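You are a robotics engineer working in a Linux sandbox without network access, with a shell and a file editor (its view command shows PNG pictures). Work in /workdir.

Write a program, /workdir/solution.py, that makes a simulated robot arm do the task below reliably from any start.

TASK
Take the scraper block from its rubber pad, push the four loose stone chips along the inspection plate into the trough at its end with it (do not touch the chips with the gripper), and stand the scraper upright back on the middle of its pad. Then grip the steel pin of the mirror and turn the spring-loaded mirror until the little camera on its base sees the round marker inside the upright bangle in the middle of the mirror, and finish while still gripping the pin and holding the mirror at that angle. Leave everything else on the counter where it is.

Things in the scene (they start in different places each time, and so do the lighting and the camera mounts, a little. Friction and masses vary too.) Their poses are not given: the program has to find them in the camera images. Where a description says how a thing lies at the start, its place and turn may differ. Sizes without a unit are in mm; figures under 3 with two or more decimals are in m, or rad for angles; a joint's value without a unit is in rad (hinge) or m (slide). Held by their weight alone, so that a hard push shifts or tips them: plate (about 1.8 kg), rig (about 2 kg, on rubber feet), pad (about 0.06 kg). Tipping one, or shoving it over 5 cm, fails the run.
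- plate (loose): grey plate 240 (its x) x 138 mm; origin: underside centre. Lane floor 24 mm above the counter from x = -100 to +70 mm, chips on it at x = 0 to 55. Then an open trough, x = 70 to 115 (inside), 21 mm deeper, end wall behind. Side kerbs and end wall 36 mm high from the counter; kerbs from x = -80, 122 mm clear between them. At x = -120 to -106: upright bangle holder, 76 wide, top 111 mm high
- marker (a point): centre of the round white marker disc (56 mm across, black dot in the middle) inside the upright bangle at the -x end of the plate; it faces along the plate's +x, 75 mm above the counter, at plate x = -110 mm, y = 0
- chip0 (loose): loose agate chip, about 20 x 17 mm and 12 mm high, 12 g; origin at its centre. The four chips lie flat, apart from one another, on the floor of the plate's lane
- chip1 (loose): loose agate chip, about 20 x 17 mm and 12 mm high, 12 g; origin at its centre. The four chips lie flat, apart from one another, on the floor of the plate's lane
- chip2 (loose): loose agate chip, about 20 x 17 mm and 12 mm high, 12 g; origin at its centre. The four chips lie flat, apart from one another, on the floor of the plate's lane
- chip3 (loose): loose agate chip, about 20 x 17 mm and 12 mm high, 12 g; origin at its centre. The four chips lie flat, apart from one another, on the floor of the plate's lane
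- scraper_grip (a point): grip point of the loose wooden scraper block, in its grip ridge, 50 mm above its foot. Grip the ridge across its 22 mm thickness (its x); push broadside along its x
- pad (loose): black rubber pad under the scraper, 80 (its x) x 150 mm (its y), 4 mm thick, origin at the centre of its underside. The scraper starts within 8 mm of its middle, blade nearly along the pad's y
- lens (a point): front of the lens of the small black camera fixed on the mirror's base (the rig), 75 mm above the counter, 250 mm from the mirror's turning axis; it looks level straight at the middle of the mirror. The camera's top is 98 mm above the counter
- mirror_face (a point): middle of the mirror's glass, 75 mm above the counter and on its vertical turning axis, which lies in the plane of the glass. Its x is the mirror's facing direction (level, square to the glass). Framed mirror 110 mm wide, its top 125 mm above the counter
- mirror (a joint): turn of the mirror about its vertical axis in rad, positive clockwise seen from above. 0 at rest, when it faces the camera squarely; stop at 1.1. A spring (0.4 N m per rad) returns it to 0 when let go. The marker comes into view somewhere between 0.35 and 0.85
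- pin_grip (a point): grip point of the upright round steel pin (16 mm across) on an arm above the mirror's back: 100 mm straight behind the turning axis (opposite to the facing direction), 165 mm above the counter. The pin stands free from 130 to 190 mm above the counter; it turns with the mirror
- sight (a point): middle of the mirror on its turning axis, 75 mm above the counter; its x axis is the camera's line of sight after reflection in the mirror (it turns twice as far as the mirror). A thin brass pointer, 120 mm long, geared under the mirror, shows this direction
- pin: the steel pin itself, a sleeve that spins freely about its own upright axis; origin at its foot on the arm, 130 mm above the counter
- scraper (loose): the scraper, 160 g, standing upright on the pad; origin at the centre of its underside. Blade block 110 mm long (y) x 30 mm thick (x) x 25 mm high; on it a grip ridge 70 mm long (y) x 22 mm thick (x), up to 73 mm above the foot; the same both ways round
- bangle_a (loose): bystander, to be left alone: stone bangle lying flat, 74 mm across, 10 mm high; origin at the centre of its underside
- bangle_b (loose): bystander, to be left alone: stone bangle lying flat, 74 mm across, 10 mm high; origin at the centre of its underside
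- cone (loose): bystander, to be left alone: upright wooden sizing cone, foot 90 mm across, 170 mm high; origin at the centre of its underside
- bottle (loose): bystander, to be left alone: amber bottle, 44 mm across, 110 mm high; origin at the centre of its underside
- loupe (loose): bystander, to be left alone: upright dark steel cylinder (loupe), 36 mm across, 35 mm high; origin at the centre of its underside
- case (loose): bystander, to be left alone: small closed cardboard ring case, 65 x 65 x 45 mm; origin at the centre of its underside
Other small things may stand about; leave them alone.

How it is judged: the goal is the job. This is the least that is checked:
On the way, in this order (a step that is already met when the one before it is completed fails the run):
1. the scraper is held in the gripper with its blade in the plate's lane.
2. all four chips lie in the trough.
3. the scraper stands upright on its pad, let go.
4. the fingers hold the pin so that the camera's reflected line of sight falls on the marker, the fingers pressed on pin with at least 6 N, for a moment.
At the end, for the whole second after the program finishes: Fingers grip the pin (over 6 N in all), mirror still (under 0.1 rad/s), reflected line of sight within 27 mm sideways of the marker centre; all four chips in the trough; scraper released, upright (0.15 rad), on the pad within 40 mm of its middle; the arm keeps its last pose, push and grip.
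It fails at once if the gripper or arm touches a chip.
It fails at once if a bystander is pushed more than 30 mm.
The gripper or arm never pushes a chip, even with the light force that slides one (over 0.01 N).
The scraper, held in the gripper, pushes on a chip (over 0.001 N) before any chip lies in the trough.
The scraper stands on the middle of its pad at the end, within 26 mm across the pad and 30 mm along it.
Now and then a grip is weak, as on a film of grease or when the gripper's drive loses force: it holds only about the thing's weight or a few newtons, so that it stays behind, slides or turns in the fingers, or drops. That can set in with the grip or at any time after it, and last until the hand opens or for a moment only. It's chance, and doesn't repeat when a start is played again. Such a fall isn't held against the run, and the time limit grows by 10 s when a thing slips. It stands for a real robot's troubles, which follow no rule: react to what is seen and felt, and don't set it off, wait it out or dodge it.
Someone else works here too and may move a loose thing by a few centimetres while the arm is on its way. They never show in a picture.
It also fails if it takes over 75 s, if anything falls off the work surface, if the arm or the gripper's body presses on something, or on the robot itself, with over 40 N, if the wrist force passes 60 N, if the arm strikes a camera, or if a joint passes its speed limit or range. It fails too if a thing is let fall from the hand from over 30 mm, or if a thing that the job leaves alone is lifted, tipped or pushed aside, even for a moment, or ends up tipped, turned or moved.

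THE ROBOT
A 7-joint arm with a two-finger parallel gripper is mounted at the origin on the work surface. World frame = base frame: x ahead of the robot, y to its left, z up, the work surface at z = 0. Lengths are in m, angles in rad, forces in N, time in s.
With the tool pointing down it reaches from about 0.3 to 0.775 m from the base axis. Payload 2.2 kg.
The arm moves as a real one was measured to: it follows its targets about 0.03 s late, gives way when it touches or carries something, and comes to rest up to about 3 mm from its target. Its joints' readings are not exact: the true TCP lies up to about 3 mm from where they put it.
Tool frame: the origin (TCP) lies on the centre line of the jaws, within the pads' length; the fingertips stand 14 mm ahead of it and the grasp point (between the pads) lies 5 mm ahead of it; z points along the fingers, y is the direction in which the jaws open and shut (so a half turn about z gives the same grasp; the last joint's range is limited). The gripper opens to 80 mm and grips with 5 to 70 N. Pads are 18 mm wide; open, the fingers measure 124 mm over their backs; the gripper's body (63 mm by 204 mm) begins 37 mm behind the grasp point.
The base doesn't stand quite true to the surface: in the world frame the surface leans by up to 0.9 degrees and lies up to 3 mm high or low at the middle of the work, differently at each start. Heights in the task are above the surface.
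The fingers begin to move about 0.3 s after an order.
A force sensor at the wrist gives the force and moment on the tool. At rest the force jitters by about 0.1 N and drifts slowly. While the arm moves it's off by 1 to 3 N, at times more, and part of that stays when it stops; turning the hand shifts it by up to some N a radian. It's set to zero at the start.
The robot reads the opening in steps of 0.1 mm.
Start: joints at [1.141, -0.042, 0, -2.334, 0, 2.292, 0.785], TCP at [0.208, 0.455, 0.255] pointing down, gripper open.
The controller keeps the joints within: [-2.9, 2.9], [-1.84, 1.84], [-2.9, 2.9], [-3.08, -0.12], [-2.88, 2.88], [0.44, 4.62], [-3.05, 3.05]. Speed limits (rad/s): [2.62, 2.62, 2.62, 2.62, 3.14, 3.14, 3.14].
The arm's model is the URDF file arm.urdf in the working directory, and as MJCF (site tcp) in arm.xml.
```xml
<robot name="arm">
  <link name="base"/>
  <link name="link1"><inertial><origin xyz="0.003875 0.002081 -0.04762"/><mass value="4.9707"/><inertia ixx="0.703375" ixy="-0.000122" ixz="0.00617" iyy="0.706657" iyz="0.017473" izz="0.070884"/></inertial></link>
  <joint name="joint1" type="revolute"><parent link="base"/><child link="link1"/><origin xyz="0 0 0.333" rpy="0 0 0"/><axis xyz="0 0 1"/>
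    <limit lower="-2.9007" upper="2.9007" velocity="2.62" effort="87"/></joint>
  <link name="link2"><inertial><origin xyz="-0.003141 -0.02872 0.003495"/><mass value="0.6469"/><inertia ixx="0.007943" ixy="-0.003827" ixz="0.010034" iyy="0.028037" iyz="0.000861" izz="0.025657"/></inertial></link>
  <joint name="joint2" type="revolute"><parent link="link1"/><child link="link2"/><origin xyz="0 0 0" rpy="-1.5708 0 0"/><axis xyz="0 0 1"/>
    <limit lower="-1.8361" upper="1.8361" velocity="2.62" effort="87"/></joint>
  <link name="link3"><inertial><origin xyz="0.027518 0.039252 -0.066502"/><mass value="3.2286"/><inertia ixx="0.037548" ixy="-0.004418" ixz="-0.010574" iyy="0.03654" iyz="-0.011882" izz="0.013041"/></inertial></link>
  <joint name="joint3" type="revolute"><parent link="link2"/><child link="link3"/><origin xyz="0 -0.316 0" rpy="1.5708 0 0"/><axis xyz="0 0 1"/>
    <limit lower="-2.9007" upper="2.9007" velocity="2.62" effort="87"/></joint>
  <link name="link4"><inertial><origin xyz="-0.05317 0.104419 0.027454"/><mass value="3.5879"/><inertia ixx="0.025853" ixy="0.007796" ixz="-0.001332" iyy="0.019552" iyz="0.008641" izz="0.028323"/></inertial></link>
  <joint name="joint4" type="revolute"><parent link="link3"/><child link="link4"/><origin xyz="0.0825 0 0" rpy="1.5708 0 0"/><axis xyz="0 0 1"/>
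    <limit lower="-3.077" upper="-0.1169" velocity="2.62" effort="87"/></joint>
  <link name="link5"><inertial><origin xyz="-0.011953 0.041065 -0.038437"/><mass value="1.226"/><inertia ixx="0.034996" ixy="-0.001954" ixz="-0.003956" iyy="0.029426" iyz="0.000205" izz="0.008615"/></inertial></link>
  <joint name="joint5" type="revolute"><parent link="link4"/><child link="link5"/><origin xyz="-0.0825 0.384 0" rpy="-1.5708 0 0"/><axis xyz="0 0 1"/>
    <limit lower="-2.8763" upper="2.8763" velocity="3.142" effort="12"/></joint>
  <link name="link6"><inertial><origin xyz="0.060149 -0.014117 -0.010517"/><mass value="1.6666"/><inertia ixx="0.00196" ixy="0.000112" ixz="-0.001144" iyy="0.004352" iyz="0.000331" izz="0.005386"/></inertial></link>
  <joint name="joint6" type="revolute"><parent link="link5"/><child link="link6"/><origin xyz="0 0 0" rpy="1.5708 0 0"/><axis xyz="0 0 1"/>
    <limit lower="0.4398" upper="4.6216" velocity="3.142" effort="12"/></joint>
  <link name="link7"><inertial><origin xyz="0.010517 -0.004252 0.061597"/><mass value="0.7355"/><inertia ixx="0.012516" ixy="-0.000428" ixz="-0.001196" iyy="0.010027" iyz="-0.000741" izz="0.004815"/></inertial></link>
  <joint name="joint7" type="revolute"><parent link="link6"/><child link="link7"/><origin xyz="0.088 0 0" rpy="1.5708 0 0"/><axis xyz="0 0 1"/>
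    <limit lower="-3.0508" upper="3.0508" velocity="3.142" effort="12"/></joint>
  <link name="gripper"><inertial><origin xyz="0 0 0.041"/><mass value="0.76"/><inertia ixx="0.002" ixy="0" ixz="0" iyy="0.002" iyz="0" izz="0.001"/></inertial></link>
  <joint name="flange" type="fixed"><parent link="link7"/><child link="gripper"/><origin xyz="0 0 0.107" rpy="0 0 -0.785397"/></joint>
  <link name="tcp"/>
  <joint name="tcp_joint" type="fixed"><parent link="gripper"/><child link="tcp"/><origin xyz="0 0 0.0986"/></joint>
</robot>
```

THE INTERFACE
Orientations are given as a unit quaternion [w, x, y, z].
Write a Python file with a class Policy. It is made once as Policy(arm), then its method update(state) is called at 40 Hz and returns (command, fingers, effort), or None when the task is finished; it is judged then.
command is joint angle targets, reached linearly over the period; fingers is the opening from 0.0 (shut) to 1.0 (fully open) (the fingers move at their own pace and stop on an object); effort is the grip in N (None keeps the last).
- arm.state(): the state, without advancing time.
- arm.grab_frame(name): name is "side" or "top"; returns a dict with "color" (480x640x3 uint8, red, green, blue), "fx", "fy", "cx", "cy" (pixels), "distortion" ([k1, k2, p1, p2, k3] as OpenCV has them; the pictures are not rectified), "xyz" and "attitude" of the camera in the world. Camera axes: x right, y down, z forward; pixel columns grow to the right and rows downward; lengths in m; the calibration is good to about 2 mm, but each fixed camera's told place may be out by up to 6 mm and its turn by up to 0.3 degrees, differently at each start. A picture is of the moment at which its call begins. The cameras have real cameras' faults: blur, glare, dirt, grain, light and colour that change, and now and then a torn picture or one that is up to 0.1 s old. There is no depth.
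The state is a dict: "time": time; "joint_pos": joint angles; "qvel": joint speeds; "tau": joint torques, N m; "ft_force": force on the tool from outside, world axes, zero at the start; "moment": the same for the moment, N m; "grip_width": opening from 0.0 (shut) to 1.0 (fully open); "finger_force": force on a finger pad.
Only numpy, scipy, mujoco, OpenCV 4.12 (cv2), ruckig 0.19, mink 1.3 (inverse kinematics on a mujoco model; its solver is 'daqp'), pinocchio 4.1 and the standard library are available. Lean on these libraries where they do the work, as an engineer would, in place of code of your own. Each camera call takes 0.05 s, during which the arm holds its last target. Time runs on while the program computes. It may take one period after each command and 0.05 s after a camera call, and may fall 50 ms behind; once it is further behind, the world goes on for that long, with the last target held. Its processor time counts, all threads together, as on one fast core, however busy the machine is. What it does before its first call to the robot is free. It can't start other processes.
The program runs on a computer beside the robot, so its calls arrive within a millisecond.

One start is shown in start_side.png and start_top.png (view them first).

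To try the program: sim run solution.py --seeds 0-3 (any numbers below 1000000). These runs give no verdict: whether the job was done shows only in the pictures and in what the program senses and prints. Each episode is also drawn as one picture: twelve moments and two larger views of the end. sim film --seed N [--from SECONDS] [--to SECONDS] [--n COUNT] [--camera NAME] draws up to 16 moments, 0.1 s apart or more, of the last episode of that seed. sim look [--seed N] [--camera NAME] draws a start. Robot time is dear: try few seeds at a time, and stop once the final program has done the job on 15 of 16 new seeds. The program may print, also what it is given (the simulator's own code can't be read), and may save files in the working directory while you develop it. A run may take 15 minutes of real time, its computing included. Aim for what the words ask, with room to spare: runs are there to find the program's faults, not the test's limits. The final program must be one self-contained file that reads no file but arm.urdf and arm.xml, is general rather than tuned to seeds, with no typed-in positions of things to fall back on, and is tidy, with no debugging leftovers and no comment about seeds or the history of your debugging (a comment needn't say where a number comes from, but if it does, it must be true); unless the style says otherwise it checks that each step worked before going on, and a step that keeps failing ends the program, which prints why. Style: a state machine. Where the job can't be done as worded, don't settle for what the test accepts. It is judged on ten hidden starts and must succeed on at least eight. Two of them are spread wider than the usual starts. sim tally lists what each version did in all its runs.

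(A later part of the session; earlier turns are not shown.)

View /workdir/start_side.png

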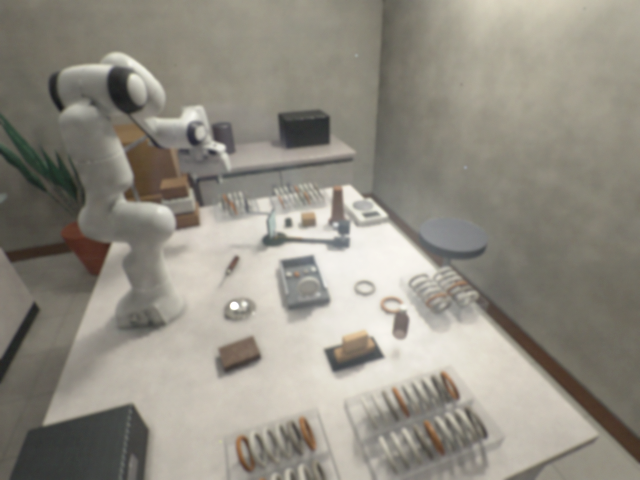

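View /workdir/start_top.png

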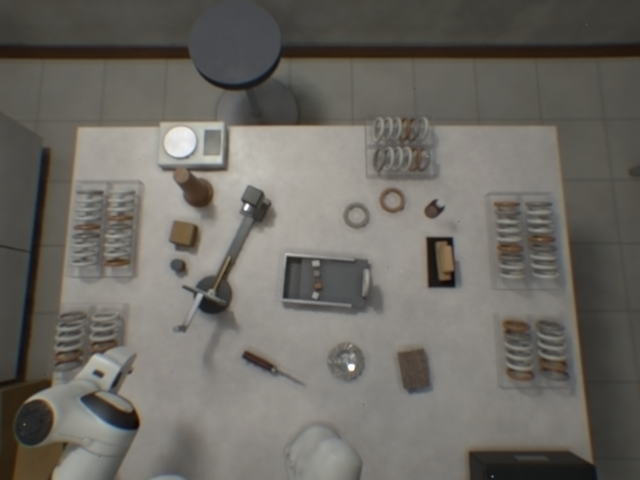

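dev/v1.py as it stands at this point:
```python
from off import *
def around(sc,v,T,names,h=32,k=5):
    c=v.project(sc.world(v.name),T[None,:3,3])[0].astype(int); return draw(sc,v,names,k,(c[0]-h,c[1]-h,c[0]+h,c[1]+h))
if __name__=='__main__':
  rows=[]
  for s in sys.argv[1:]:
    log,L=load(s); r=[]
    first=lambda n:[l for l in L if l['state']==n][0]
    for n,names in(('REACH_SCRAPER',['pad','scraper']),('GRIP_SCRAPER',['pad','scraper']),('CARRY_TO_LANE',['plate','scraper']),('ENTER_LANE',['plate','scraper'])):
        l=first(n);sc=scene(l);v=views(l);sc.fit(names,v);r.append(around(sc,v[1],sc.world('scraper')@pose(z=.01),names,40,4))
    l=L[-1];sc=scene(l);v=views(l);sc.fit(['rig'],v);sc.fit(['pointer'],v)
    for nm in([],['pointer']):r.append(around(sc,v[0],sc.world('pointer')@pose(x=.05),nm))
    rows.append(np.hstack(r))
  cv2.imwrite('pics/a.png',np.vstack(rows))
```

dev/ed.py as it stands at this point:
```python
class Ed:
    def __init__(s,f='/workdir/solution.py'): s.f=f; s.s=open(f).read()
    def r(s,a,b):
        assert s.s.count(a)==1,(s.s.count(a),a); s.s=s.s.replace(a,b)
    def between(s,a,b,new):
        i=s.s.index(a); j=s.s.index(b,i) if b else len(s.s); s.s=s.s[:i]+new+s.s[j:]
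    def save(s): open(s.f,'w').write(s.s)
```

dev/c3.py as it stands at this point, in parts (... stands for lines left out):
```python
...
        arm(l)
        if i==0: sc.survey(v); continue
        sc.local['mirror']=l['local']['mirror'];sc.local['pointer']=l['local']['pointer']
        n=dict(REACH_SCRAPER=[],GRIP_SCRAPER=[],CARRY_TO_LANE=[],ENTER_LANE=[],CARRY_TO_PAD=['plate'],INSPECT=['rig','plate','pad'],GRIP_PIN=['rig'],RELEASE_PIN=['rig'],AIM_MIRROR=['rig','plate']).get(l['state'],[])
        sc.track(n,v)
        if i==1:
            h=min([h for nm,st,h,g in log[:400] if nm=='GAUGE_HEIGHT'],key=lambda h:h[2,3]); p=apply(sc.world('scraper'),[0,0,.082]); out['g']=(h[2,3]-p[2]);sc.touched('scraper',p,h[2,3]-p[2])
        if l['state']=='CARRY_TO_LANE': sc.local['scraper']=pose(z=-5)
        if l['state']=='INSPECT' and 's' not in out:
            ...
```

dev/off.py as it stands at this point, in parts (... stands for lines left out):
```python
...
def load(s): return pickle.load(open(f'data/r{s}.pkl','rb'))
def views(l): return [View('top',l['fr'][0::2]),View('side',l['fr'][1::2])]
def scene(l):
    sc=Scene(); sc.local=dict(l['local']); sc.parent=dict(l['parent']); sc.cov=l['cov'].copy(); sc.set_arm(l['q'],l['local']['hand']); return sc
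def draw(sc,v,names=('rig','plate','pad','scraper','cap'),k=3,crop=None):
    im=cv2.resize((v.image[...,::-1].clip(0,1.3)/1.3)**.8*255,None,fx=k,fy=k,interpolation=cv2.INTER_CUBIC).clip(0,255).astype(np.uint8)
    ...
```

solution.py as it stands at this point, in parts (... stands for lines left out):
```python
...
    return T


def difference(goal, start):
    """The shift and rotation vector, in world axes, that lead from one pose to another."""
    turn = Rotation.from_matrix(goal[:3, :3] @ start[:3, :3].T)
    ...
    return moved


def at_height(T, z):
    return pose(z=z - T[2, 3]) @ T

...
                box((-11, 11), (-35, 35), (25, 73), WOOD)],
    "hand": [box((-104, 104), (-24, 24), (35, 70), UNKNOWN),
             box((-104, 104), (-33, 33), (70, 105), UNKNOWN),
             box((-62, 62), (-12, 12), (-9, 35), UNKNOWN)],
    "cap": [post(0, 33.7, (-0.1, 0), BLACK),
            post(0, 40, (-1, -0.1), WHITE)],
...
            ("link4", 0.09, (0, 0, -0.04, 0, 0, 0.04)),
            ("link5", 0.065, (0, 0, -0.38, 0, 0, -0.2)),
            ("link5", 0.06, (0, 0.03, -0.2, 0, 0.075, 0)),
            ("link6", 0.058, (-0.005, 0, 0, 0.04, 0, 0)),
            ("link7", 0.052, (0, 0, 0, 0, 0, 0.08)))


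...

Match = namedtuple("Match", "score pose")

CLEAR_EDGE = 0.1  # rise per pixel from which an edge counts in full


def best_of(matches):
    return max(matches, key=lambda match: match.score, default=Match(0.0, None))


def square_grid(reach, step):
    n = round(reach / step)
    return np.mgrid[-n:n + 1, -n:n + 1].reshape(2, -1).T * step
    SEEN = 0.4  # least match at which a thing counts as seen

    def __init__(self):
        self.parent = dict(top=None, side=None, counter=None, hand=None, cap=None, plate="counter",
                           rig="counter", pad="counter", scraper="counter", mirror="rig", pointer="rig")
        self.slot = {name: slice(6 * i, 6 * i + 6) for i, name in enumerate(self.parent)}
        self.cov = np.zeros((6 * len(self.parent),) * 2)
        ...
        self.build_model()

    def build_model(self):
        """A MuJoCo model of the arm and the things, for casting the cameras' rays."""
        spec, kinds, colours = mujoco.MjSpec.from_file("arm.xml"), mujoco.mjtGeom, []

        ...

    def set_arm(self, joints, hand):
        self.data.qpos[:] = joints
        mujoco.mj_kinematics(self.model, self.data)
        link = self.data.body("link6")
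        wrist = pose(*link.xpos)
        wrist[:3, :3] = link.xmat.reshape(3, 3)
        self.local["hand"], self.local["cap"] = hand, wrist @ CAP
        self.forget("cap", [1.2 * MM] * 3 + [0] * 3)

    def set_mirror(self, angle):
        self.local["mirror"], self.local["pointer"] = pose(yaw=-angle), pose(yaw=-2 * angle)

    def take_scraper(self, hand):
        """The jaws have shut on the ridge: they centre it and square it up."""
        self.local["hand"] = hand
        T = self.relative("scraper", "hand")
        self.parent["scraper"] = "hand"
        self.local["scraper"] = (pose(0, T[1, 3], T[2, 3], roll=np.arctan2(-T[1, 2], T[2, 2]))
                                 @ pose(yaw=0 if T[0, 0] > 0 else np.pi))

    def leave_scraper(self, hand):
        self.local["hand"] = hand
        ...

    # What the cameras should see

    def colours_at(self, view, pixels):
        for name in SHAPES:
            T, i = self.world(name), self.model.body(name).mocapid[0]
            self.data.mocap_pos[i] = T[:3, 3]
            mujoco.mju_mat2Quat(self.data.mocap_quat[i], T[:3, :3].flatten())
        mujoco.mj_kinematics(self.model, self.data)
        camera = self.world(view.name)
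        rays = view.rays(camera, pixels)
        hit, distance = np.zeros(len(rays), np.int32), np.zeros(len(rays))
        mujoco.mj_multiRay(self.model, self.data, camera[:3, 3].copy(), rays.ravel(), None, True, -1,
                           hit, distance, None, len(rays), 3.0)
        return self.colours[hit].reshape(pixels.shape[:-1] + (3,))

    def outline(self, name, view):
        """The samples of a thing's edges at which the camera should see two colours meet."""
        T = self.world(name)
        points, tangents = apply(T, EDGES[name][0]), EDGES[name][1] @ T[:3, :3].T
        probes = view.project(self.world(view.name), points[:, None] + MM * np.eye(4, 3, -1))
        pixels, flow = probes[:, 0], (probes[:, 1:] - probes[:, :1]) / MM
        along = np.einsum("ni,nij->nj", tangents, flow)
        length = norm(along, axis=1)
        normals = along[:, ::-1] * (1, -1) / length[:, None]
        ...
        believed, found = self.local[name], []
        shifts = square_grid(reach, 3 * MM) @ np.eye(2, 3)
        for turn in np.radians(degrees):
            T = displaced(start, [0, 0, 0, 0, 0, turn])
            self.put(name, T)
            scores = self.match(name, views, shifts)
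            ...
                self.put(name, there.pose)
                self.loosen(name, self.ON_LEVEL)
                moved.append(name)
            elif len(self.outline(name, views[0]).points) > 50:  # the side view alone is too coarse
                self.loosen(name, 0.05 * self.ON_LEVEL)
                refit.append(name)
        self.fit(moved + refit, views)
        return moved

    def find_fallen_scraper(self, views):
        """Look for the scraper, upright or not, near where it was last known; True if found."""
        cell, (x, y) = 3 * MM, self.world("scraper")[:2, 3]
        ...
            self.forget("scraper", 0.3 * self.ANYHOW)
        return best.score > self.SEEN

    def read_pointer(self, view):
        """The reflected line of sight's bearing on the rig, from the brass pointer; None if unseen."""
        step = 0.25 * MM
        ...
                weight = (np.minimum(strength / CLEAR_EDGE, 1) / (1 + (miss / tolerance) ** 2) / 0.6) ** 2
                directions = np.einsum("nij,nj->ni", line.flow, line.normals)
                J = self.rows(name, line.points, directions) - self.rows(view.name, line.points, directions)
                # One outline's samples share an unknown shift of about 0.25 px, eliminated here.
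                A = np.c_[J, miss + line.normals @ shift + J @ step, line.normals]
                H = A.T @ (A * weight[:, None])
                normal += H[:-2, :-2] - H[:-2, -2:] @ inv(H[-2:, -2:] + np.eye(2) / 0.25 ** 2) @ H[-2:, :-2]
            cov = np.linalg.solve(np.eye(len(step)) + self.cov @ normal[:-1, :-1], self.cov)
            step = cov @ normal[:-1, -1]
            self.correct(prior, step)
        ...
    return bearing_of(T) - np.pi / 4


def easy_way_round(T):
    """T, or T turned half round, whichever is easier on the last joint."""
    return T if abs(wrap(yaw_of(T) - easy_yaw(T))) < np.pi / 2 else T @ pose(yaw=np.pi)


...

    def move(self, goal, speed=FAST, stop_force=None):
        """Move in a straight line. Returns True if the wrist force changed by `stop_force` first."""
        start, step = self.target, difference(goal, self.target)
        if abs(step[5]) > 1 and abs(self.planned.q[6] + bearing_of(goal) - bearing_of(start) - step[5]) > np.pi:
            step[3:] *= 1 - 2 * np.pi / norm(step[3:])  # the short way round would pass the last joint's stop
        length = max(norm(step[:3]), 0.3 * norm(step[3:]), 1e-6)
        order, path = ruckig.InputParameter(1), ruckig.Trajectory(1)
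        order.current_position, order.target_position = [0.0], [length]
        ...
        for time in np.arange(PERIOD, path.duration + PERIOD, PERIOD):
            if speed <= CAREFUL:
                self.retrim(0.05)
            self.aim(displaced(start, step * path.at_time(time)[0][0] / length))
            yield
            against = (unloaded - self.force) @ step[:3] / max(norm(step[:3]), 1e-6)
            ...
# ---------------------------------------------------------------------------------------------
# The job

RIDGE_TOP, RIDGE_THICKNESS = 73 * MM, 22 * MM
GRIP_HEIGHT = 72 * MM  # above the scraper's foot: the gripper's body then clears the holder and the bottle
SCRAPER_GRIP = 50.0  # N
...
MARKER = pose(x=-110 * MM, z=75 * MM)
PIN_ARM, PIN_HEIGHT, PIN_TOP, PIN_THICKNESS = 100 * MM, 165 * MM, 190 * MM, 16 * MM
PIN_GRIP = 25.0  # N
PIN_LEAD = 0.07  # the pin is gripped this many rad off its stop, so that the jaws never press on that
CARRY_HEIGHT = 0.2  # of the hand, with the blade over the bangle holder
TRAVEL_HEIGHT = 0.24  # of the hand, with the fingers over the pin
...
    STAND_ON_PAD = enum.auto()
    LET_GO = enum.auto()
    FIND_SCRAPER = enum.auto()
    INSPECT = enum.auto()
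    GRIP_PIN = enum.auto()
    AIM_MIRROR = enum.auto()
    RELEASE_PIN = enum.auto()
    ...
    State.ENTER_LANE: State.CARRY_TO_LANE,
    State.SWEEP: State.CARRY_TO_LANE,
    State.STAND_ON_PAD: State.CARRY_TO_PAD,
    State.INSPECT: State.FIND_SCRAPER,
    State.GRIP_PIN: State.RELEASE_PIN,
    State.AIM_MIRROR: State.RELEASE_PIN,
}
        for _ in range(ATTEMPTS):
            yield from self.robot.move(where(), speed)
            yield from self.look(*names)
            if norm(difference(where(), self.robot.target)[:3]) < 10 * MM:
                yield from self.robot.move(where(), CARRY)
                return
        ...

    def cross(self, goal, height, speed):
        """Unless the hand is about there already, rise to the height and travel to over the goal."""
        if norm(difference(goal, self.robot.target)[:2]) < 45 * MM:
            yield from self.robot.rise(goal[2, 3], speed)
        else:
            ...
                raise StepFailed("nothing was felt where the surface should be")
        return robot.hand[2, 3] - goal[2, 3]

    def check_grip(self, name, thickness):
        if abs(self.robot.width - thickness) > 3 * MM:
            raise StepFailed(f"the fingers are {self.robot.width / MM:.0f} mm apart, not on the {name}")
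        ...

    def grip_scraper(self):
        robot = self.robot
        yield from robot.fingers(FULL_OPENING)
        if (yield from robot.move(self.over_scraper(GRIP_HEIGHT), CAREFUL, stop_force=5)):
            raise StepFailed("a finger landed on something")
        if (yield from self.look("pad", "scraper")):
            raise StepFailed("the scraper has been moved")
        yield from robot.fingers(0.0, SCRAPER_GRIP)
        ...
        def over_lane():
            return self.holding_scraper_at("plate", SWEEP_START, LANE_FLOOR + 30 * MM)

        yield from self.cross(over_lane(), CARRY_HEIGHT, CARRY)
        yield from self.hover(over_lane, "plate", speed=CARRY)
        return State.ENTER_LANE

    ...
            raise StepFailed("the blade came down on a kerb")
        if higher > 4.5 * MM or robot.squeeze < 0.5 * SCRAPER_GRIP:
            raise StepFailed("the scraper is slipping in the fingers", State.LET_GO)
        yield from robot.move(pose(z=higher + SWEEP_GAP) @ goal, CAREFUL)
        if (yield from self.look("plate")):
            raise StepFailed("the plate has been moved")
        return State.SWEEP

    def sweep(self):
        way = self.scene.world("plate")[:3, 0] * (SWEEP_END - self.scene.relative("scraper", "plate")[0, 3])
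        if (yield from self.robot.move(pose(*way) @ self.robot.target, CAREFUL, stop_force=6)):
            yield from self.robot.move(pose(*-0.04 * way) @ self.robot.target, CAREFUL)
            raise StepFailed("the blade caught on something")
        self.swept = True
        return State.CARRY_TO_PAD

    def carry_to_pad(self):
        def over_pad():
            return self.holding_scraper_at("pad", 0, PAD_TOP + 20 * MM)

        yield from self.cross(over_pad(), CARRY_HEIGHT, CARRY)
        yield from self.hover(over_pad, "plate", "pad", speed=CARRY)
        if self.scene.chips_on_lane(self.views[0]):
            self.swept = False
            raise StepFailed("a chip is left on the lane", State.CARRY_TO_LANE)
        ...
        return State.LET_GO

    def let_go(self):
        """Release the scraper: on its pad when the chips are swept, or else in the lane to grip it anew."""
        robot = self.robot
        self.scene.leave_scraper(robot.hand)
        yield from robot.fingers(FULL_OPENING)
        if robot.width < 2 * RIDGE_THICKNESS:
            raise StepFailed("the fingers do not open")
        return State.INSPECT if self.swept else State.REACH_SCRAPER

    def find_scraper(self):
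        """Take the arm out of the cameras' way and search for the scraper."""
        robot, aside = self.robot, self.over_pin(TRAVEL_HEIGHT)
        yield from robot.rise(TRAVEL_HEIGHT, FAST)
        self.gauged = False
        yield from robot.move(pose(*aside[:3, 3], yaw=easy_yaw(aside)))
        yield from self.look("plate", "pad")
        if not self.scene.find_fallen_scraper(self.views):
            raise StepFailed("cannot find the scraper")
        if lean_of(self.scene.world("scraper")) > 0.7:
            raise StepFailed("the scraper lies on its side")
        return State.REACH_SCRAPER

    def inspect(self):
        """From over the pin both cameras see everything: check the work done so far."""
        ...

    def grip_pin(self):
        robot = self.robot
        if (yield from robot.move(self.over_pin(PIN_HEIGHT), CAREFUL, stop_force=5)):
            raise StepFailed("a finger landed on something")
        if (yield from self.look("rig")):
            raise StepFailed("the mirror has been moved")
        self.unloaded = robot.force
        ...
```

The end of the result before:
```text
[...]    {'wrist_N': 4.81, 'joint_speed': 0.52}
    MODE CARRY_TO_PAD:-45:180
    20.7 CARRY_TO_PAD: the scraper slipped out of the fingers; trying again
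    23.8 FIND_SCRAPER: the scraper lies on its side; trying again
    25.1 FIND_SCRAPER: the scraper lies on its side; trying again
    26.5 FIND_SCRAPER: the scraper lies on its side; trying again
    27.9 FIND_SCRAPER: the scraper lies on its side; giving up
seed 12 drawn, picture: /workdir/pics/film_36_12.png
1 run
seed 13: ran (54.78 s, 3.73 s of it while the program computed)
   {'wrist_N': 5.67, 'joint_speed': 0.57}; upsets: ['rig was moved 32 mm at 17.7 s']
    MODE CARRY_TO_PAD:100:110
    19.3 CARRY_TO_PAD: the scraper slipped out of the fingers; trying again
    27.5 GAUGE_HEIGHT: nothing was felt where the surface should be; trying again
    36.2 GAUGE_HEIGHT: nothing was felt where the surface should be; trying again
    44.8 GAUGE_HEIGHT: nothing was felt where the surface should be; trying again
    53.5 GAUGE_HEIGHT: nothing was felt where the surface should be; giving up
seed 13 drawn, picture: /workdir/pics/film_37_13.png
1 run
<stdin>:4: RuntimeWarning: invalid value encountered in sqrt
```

```bash
cd /workdir; export OPENBLAS_NUM_THREADS=1; cat > dev/v3.py <<'E'
from v1 import *
rows=[]
for s in sys.argv[1:]:
    log,L=load(s); l=[l for l in L if l['state']=='FIND_SCRAPER'][0]; sc=scene(l);v=views(l);sc.track(['plate','pad'],v); t=time.time();ok=sc.find_fallen_scraper(v)
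    T=sc.relative('scraper','plate');print(s,ok,'%.2fs'%(time.time()-t),sc.match('scraper',v),T[:3,3]*1e3,'up',T[:3,2],'y',T[:3,1])
    rows.append(np.hstack([around(sc,w,sc.world('scraper')@pose(z=.03),n,45,4) for w in v for n in([],['scraper'])]))
cv2.imwrite('pics/a.png',np.vstack(rows))
E
for s in 10 12 13; do cp -r data/r$s.d data/rd$s.d; done; python3 dev/v3.py 10 12 13
```

View /workdir/pics/a.png

```text
10 True 0.34s [0.52] [-301.46    3.94   11.24] up [ 0.8  -0.58  0.11] y [0.58 0.81 0.05]
12 True 0.35s [0.79] [-182.24  -61.48   11.92] up [-0.99 -0.11  0.09] y [ 0.11 -0.99 -0.  ]
13 True 0.39s [0.76] [84.79 -3.   16.99] up [ 0.2  -0.02  0.98] y [0.06 1.   0.01]
```

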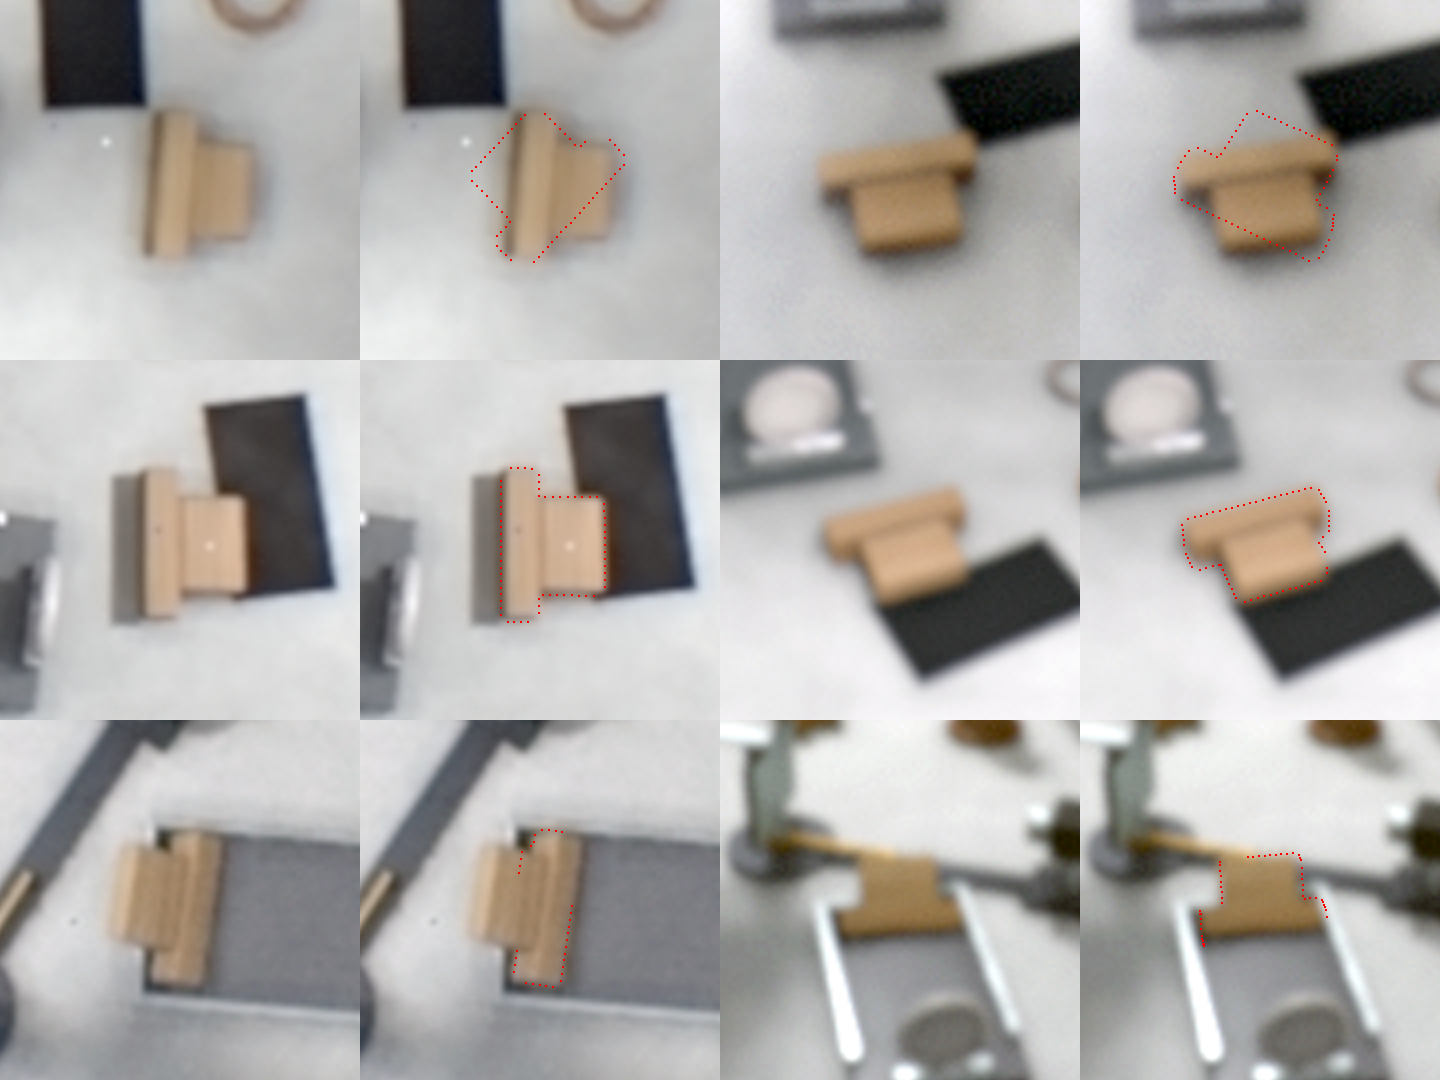

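```bash
cd /workdir; export OPENBLAS_NUM_THREADS=1; python3 - <<'E'
import sys; sys.path.insert(0,'dev')
from ed import Ed
e=Ed()
e.r('''            elif len(self.outline(name, views[0]).points) > 50:  # the side view alone is too coarse
                self.loosen(name, 0.05 * self.ON_LEVEL)
                refit.append(name)
        self.fit(moved + refit, views)
''','''            elif len(self.outline(name, views[0]).points) > 30:
                self.loosen(name, 0.05 * self.ON_LEVEL)
                refit.append(name)
        self.fit(refit, views[:1])  # the side view is too coarse to improve on a known pose
        if moved:
            self.fit(moved, views)
''')
e.r("# One outline's samples share an unknown shift of about 0.25 px, eliminated here.","# One outline's samples share an unknown small shift in the picture, eliminated here.")
e.r("                normal += H[:-2, :-2] - H[:-2, -2:] @ inv(H[-2:, -2:] + np.eye(2) / 0.25 ** 2) @ H[-2:, :-2]\n",
"                shared = inv(H[-2:, -2:] + np.eye(2) / OUTLINE_ERROR[view.name] ** 2)\n                normal += H[:-2, :-2] - H[:-2, -2:] @ shared @ H[-2:, :-2]\n")
e.r("edge counts in full\n","edge counts in full\nOUTLINE_ERROR = {\"top\": 0.25, \"side\": 0.5}  # pixels\n")
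e.r("def square_grid",'''def is_wooden(colours):
    red, blue = colours[..., 0], colours[..., 2]
    return red > 1.2 * blue + 0.07


def square_grid''')
e.between('    def find_fallen','    def read_pointer','''    def overlap(self, views):
        """How well the believed scraper covers the wood-coloured pixels around it, from 0 to 1."""
        both = either = 0
        for view in views:
            middle = view.project(self.world(view.name), apply(self.world("scraper"), [[0, 0, 30 * MM]]))
            pixels = (middle + square_grid(27, 1.5))[None]
            expected, seen = is_wooden(self.colours_at(view, pixels)), is_wooden(view.sample(pixels))
            both, either = both + (expected & seen).sum(), either + (expected | seen).sum()
        return both / max(either, 1)

    def find_fallen_scraper(self, views):
        """Look for the scraper, upright or not, near where it was last known; True if found."""
        cell, (x, y) = 3 * MM, self.world("scraper")[:2, 3]
        span = np.arange(-0.25, 0.25, cell)
        wooden = is_wooden(views[0].sample(self.plan_pixels(views[0], None, x + span, y + span, 35 * MM)))
        blobs, count = ndimage.label(ndimage.binary_opening(wooden, np.ones((6, 6))))
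        places = [span[0] + cell * np.argwhere(blobs == i).mean(0) for i in range(1, count + 1)
                  if (blobs == i).sum() * cell ** 2 > 1500 * MM ** 2]
        # The ways it may rest: height of its middle in mm, pitch, roll.
        ways = ((32, 0, 0), (54, 0, 0), (50, 0, 0.3), (40, 0.7, 0), (16, 1.65, 0), (40, 1.65, 0), (30, 2.1, 0))
        guesses = []
        for place in sorted(places, key=norm)[:2]:
            for height, pitch, roll in ways:
                start = pose(*place + (x, y), height * MM, pitch=pitch, roll=roll) @ pose(z=-30 * MM)
                turns = range(0, 360 if pitch or roll else 180, 10)
                guesses.append(self.search("scraper", views, start, 18 * MM, turns))
        believed, cov, fits = dict(self.local), self.cov, []
        for guess in sorted(guesses, key=lambda match: -match.score)[:6]:
            self.put("scraper", guess.pose)
            for _ in range(2):
                self.cov = np.zeros_like(cov)
                self.loosen("scraper", self.ANYHOW)
                self.fit(["scraper"], views)
            fits.append(Match(self.match("scraper", views)[0] * self.overlap(views), self.world("scraper")))
        self.local, self.cov, best = believed, cov, best_of(fits)
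        if best.score < 0.75 * self.SEEN:
            return False
        self.put("scraper", best.pose)
        self.forget("scraper", 0.3 * self.ANYHOW)
        return True

''')
e.r('''    def take_scraper(self, hand):
        """The jaws have shut on the ridge: they centre it and square it up."""
        self.local["hand"] = hand
        T = self.relative("scraper", "hand")
        self.parent["scraper"] = "hand"
        self.local["scraper"] = (pose(0, T[1, 3], T[2, 3], roll=np.arctan2(-T[1, 2], T[2, 2]))
                                 @ pose(yaw=0 if T[0, 0] > 0 else np.pi))
''','''    def take_scraper(self, hand):
        """The jaws have shut on the ridge: they centre it and square it up."""
        self.local["hand"] = hand
        T = self.relative("scraper", "hand")
        centred = pose(0, T[1, 3], T[2, 3], roll=np.arctan2(-T[1, 2], T[2, 2]))
        quarter_turns = round(yaw_of(inv(centred) @ T) / (np.pi / 2))
        self.local["scraper"], self.parent["scraper"] = centred @ pose(yaw=quarter_turns * np.pi / 2), "hand"
''')
e.r('''    def colours_at(self, view, pixels):
        for name in SHAPES:''','''    def arrange_model(self):
        for name in SHAPES:''')
e.r('''        mujoco.mj_kinematics(self.model, self.data)
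        camera = self.world(view.name)
''','''        mujoco.mj_kinematics(self.model, self.data)

    def clearance(self, hand):
        """The distance from the gripper's body, with the hand at this pose, to the plate and the rig."""
        def geoms(*names):
            return np.flatnonzero(np.isin(self.model.geom_bodyid, [self.model.body(n).id for n in names]))

        self.local["hand"] = hand
        self.arrange_model()
        return min(mujoco.mj_geomDistance(self.model, self.data, a, b, 0.1, None)
                   for a in geoms("hand") for b in geoms("plate", "rig", "mirror"))

    def colours_at(self, view, pixels):
        self.arrange_model()
        camera = self.world(view.name)
''')
e.r('''             box((-62, 62), (-12, 12), (-9, 35), UNKNOWN)],''','''             post(0, 55, (105, 210), UNKNOWN)],
    "fingers": [box((-62, 62), (-12, 12), (-9, 35), UNKNOWN)],''')
e.r('''(-0.005, 0, 0, 0.04, 0, 0)),
            ("link7", 0.052, (0, 0, 0, 0, 0, 0.08)))''','''(-0.005, 0, 0, 0.04, 0, 0)))''')
e.r('''hand=None, cap=None, plate="counter",
                           rig="counter", pad="counter", scraper="counter", mirror="rig", pointer="rig")''','''hand=None, cap=None, fingers="hand",
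                           plate="counter", rig="counter", pad="counter", scraper="counter",
                           mirror="rig", pointer="rig")''')
e.r("for casting the cameras' rays.","for casting rays and measuring clearances.")
e.r("PIN_LEAD = 0.07","PIN_LEAD = 0.08")
e.r("    INSPECT = enum.auto()\n","    PICK_UP_FALLEN = enum.auto()\n    STAND_UP_FALLEN = enum.auto()\n    INSPECT = enum.auto()\n")
e.r("    State.INSPECT: State.FIND_SCRAPER,\n","    State.PICK_UP_FALLEN: State.FIND_SCRAPER,\n    State.INSPECT: State.FIND_SCRAPER,\n")
e.r('''    def check_grip(self''','''    def straddle(self, goal):
        """Bring the open fingers slowly to either side of a thing."""
        robot = self.robot
        yield from robot.fingers(FULL_OPENING)
        if (yield from robot.move(goal, CAREFUL, stop_force=5)):
            short = norm(difference(goal, robot.hand)[:3])
            yield from robot.move(robot.hand @ pose(z=1.5 * MM), CAREFUL)
            if short > 3 * MM:
                raise StepFailed("the gripper landed on something")

    def check_grip(self''')
e.r('''        yield from robot.fingers(FULL_OPENING)
        if (yield from robot.move(self.over_scraper(GRIP_HEIGHT), CAREFUL, stop_force=5)):
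            raise StepFailed("a finger landed on something")
''','''        yield from self.straddle(self.over_scraper(GRIP_HEIGHT))
''')
e.r('''        if (yield from robot.move(self.over_pin(PIN_HEIGHT), CAREFUL, stop_force=5)):
            raise StepFailed("a finger landed on something")
''','''        yield from self.straddle(self.over_pin(PIN_HEIGHT))
''')
e.r('''        yield from self.cross(over_lane(), CARRY_HEIGHT, CARRY)
''','''        past_holder = self.scene.relative("scraper", "plate")[0, 3] > SWEEP_START - 20 * MM
        yield from self.cross(over_lane(), over_lane()[2, 3] if past_holder else CARRY_HEIGHT, CARRY)
''')
e.r('''        yield from robot.move(pose(z=higher + SWEEP_GAP) @ goal, CAREFUL)
''','''        scene.touched("plate", goal[:3, 3], higher)
        yield from robot.move(pose(z=higher + SWEEP_GAP) @ goal, CAREFUL)
''')
e.between('    def sweep(self','    def carry_to_pad','''    def sweep(self):
        """Push to the trough, then back away from it, so that a slip cannot drop the scraper in."""
        robot, along = self.robot, self.scene.world("plate")[:3, 0]
        end = pose(*along * (SWEEP_END - SWEEP_START)) @ robot.target
        if (yield from robot.move(end, CAREFUL, stop_force=6)):
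            yield from robot.move(pose(*along * -6 * MM) @ robot.target, CAREFUL)
            raise StepFailed("the blade caught on something")
        yield from robot.move(pose(*along * -70 * MM) @ end, CARRY / 2)
        self.swept = True
        if robot.squeeze < 0.5 * SCRAPER_GRIP:
            yield from robot.move(pose(z=-2 * SWEEP_GAP) @ robot.target, TOUCH, stop_force=3)
            raise StepFailed("the grip on the scraper is weak", State.LET_GO)
        return State.CARRY_TO_PAD

''')
e.r('"""Release the scraper: on its pad when the chips are swept, or else in the lane to grip it anew."""','"""Release the scraper: on its pad for good, or in the lane to grip it anew."""')
e.r('''        return State.INSPECT if self.swept else State.REACH_SCRAPER
''','''        on_pad = norm(self.scene.relative("scraper", "pad")[:2, 3]) < 40 * MM
        return State.INSPECT if on_pad else State.REACH_SCRAPER
''')
e.r('''        self.gauged = False
        yield from robot.move(pose(*aside''','''        self.gauged, robot.opening = False, FULL_OPENING
        yield from robot.move(pose(*aside''')
e.r('''        if lean_of(self.scene.world("scraper")) > 0.7:
            raise StepFailed("the scraper lies on its side")
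        return State.REACH_SCRAPER
''','''        across, along, up = self.scene.world("scraper")[2, :3]  # how far each of its axes points up
        if abs(along) > 0.65 or up < -0.6:
            raise StepFailed("the scraper lies on its end or its head, where it cannot be stood up")
        return State.PICK_UP_FALLEN if abs(across) > 0.4 else State.REACH_SCRAPER

    def pick_up_fallen(self):
        """Grip a scraper that lies on its side by the ends of its ridge, leaning the hand its way."""
        robot, scene = self.robot, self.scene
        lying = scene.world("scraper")
        if lying[2, 0] < 0:
            lying = lying @ pose(yaw=np.pi)
        scene.put("scraper", lying)
        pitch = np.arctan2(lying[2, 0], lying[2, 2])
        grips = [pose(x=5 * MM, z=52 * MM, pitch=pitch - lean) @ pose(yaw=np.pi / 2)
                 for lean in np.minimum((0.7, 0.5, 0.3, 0.1), pitch / 2) if pitch - lean < 1.6]
        grip = next((grip for grip in grips if scene.clearance(lying @ grip) > 3 * MM), None)
        if grip is None:
            raise StepFailed("there is no room for the gripper where the scraper lies")
        grip = min((grip, grip @ pose(yaw=np.pi)),
                   key=lambda grip: max(wrist_turn(lying @ grip), wrist_turn(scene.world("plate") @ grip)))
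        before = lying @ grip @ pose(z=35 * MM)
        yield from self.cross(before, TRAVEL_HEIGHT, FAST)
        yield from robot.move(before, CARRY)
        yield from robot.settle()
        yield from self.straddle(lying @ grip)
        yield from robot.fingers(0.0, SCRAPER_GRIP)
        self.check_grip("scraper", RIDGE_LENGTH)
        scene.take_scraper(robot.hand)
        yield from robot.move(pose(z=10 * MM) @ before, CARRY / 2)
        return State.STAND_UP_FALLEN

    def stand_up_fallen(self):
        """Stand it at the start of the lane, where the hand has room to lean towards the trough."""
        robot, scene = self.robot, self.scene
        standing = scene.world("plate") @ pose(x=SWEEP_START, z=LANE_FLOOR)
        # A little short of upright spares the wrist; the scraper rocks onto its foot by itself.
        goal = standing @ pose(z=2 * MM, pitch=-0.12) @ inv(scene.local["scraper"])
        yield from self.cross(pose(z=25 * MM) @ goal, TRAVEL_HEIGHT, CARRY)
        yield from robot.move(pose(z=25 * MM) @ goal, CARRY)
        yield from robot.settle()
        yield from self.touch_down(goal, 6 * MM, 12 * MM)
        scene.leave_scraper(robot.hand)
        scene.put("scraper", standing)
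        yield from robot.fingers(FULL_OPENING)
        yield from robot.move(pose(z=30 * MM) @ robot.target @ pose(z=30 * MM), CARRY)
        return State.FIND_SCRAPER
''')
e.r("RIDGE_TOP, RIDGE_THICKNESS = 73 * MM, 22 * MM","RIDGE_TOP, RIDGE_THICKNESS, RIDGE_LENGTH = 73 * MM, 22 * MM, 70 * MM")
e.r('''def easy_way_round(T):''','''def wrist_turn(T):
    """About how far the last joint is from the middle of its range for a hand at T."""
    return abs(wrap(yaw_of(T) - easy_yaw(T)))


def easy_way_round(T):''')
e.r("    return T if abs(wrap(yaw_of(T) - easy_yaw(T))) < np.pi / 2 else T @ pose(yaw=np.pi)","    return min((T, T @ pose(yaw=np.pi)), key=wrist_turn)")
# interpolate yaw, pitch and roll, so that a leaning hand can also go the long way round
e.between('        start, step = self.target, difference','        length = max','''        start = coordinates(self.target)
        step = coordinates(goal) - start
        # Turn the way round that keeps the last joint away from its stops.
        easy_start, easy_goal = easy_yaw(self.target), easy_yaw(goal)
        step[3] = wrap(step[3])
        if abs(step[3]) > 0.3:
            step[3] = easy_goal + wrap(yaw_of(goal) - easy_goal) - easy_start - wrap(start[3] - easy_start)
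''')
e.r("self.aim(displaced(start, step * path.at_time(time)[0][0] / length))","self.aim(pose(*start + step * path.at_time(time)[0][0] / length))")
e.between('def difference','def at_height','''def coordinates(T):
    """The inverse of `pose`."""
    return np.r_[T[:3, 3], Rotation.from_matrix(T[:3, :3]).as_euler("ZYX")]


def offset(goal, start):
    return goal[:3, 3] - start[:3, 3]


''')
e.r("T = displaced(start, [0, 0, 0, 0, 0, turn])","T = pose(*start[:3, 3], yaw=turn) @ pose(*-start[:3, 3]) @ start")
e.r("difference(where(), self.robot.target)[:3]","offset(where(), self.robot.target)"); e.r("difference(goal, self.robot.target)[:2]","offset(goal, self.robot.target)[:2]"); e.r("difference(goal, robot.hand)[:3]","offset(goal, robot.hand)")
e.r('''        yield from robot.rise(TRAVEL_HEIGHT, FAST)
        self.gauged,''','''        if robot.width > RIDGE_THICKNESS:  # a failed grip must not drag anything along
            yield from robot.fingers(FULL_OPENING)
        yield from robot.rise(TRAVEL_HEIGHT, FAST)
        self.gauged,''')
e.save()
E
python3 dev/v3.py d10 d12 d13; python3 dev/c3.py "[(-.5,0,75.5,1.2),(.5,.5,75.5,1.2)]" 0 1 2 3 4 5 6 7 8 11
cat > dev/c5.py <<'E'
# pretend that a thing was moved: offset the belief and see whether tracking recovers it
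from off import *
from multiprocessing import Pool
def job(s):
    log,L=load(s);rng=np.random.default_rng(1);o=[]
    for st,groups,names in(('REACH_SCRAPER',[['pad','scraper'],['scraper']],['pad','scraper']),('GRIP_SCRAPER',[['pad','scraper'],['scraper']],['pad','scraper']),('CARRY_TO_LANE',[['plate']]*2,['plate']),('CARRY_TO_PAD',[['pad']],['plate','pad'])):
        l=[l for l in L if l['state']==st][0];v=views(l)
        for g in groups:
            sc=scene(l);T=sc.world(g[-1]);a=rng.uniform(0,6.3);d=rng.uniform(.015,.035)
            for n in g: sc.put(n,pose(d*np.cos(a),d*np.sin(a))@sc.world(n))
            k=0
            while sc.track(names,v) and k<3:k+=1
            o.append('%s%d%s'%(g[-1][:3],k,((inv(T)@sc.world(g[-1]))[:2,3]*1e3).round(0)))
    return s+' '+' '.join(o)
print(*Pool(4).map(job,sys.argv[1:]),sep='\n')
E
python3 dev/c5.py 0 2>&1 | tail -1; sed -i "s/sc.local=dict(l\['local'\]); sc.parent=dict(l\['parent'\]); sc.cov=l\['cov'\].copy();/sc.local.update(l['local']); sc.parent.update(l['parent']); ix=np.concatenate([np.arange(72)[sc.slot[n]] for n in l['parent']]); sc.cov[np.ix_(ix,ix)]=l['cov'];/" dev/off.py;  python3 dev/v3.py d10 d12 d13; python3 dev/c5.py 3 4 5 6 7 8 11
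```

View /workdir/pics/a.png

```text
(-0.5, 0, 75.5, 1.2)
   pin tang [3.5 4.3 2.4 5.5 2.5 7.2 2.7 4.2 5.6 6. ] mean 4.4 sd 1.6
   pin rad  [ 3.1 -0.7  1.9 -1.8  0.6 -0.4 -0.7 -1.1 -1.2 -0.8] mean -0.1 sd 1.5
   scraper  [ 1.9 -0.7  0.5 -1.4 -0.2 -0.2 -0.7 -0.3  0.6  7.3] mean 0.7 sd 2.4
   gauge    [-0.   0.5 -1.7 -2.5  2.9 -1.3  0.6 -1.9  0.4 -3.8] mean -0.7 sd 1.8
(0.5, 0.5, 75.5, 1.2)
   pin tang [2.5 3.5 1.6 4.5 1.6 6.5 1.9 3.5 4.8 5.2] mean 3.6 sd 1.6
   pin rad  [ 3.  -0.7  2.  -1.8  0.6 -0.5 -0.8 -1.2 -1.2 -1. ] mean -0.2 sd 1.5
   scraper  [ 1.3 -0.7  0.2 -1.6 -0.3 -0.4 -0.5 -0.7  0.5  7.3] mean 0.5 sd 2.4
   gauge    [-0.   0.5 -1.8 -2.5  2.8 -1.3  0.6 -2.   0.3 -3.9] mean -0.7 sd 1.8
KeyError: 'fingers'
d10 True 0.64s [0.7] [-253.77   -9.53   25.34] up [-0.96 -0.12 -0.26] y [ 0.1  -0.99  0.08]
d12 True 0.68s [0.8] [-182.26  -61.7    11.92] up [-0.99 -0.12  0.09] y [ 0.12 -0.99 -0.01]
d13 True 0.70s [0.82] [80.33 -3.51 26.05] up [ 0.71 -0.05  0.7 ] y [0.07 1.   0.01]
3 scr1[ 4. -4.] scr1[ 4. -4.] scr1[ 4. -2.] scr1[ 4. -2.] pla1[ 0. -0.] pla1[ 0. -0.] pad1[ 0. -0.]
4 scr1[ 1. -5.] scr1[ 2. -5.] scr1[ 3. -1.] scr1[ 2. -0.] pla1[-0.  0.] pla1[-0.  0.] pad1[ 0. -0.]
5 scr1[-5. -4.] scr1[ 3. -3.] scr1[-4. -0.] scr1[-1.  1.] pla1[ 1. -1.] pla1[ 1. -1.] pad1[-1.  1.]
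6 scr1[-3. -0.] scr1[-3.  0.] scr1[ 2. -1.] scr1[ 2. -1.] pla1[1. 0.] pla1[1. 0.] pad1[-0. -0.]
7 scr1[-2. -2.] scr1[-2. -3.] scr1[-1.  0.] scr1[-1. -0.] pla1[ 1. -0.] pla1[ 1. -0.] pad1[ 0. -0.]
8 scr1[ 3. -2.] scr1[ 3. -2.] scr1[-0.  0.] scr1[-0.  0.] pla1[ 1. -0.] pla1[ 1. -0.] pad1[ 0. -0.]
11 scr1[ 6. -2.] scr1[ 7. -2.] scr1[ 4. -2.] scr1[ 5. -2.] pla1[ 0. -1.] pla1[ 0. -1.] pad1[1. 0.]
Traceback (most recent call last):
  File "/workdir/dev/v3.py", line 4, in <module>
    log,L=load(s); l=[l for l in L if l['state']=='FIND_SCRAPER'][0]; sc=scene(l);v=views(l);sc.track(['plate','pad'],v); t=time.time();ok=sc.find_fallen_scraper(v)
                                                                                             ~~~~~~~~^^^^^^^^^^^^^^^^^^^
  File "/workdir/solution.py", line 474, in track
    here = self.search(name, views, believed, 6 * MM, (-2.5, 0, 2.5))
  File "/workdir/solution.py", line 420, in search
    scores = self.match(name, views, shifts)
  File "/workdir/solution.py", line 406, in match
    line = self.outline(name, view)
  File "/workdir/solution.py", line 385, in outline
    seen = self.colours_at(view, pixels[:, None] + across * normals[:, None])
  File "/workdir/solution.py", line 367, in colours_at
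    self.arrange_model()
    ~~~~~~~~~~~~~~~~~~^^
  File "/workdir/solution.py", line 351, in arrange_model
    T, i = self.world(name), self.model.body(name).mocapid[0]
           ~~~~~~~~~~^^^^^^
  File "/workdir/solution.py", line 307, in world
    return self.world(self.parent[name]) @ self.local[name] if name else np.eye(4)
                      ~~~~~~~~~~~^^^^^^
KeyError: 'fingers'
```

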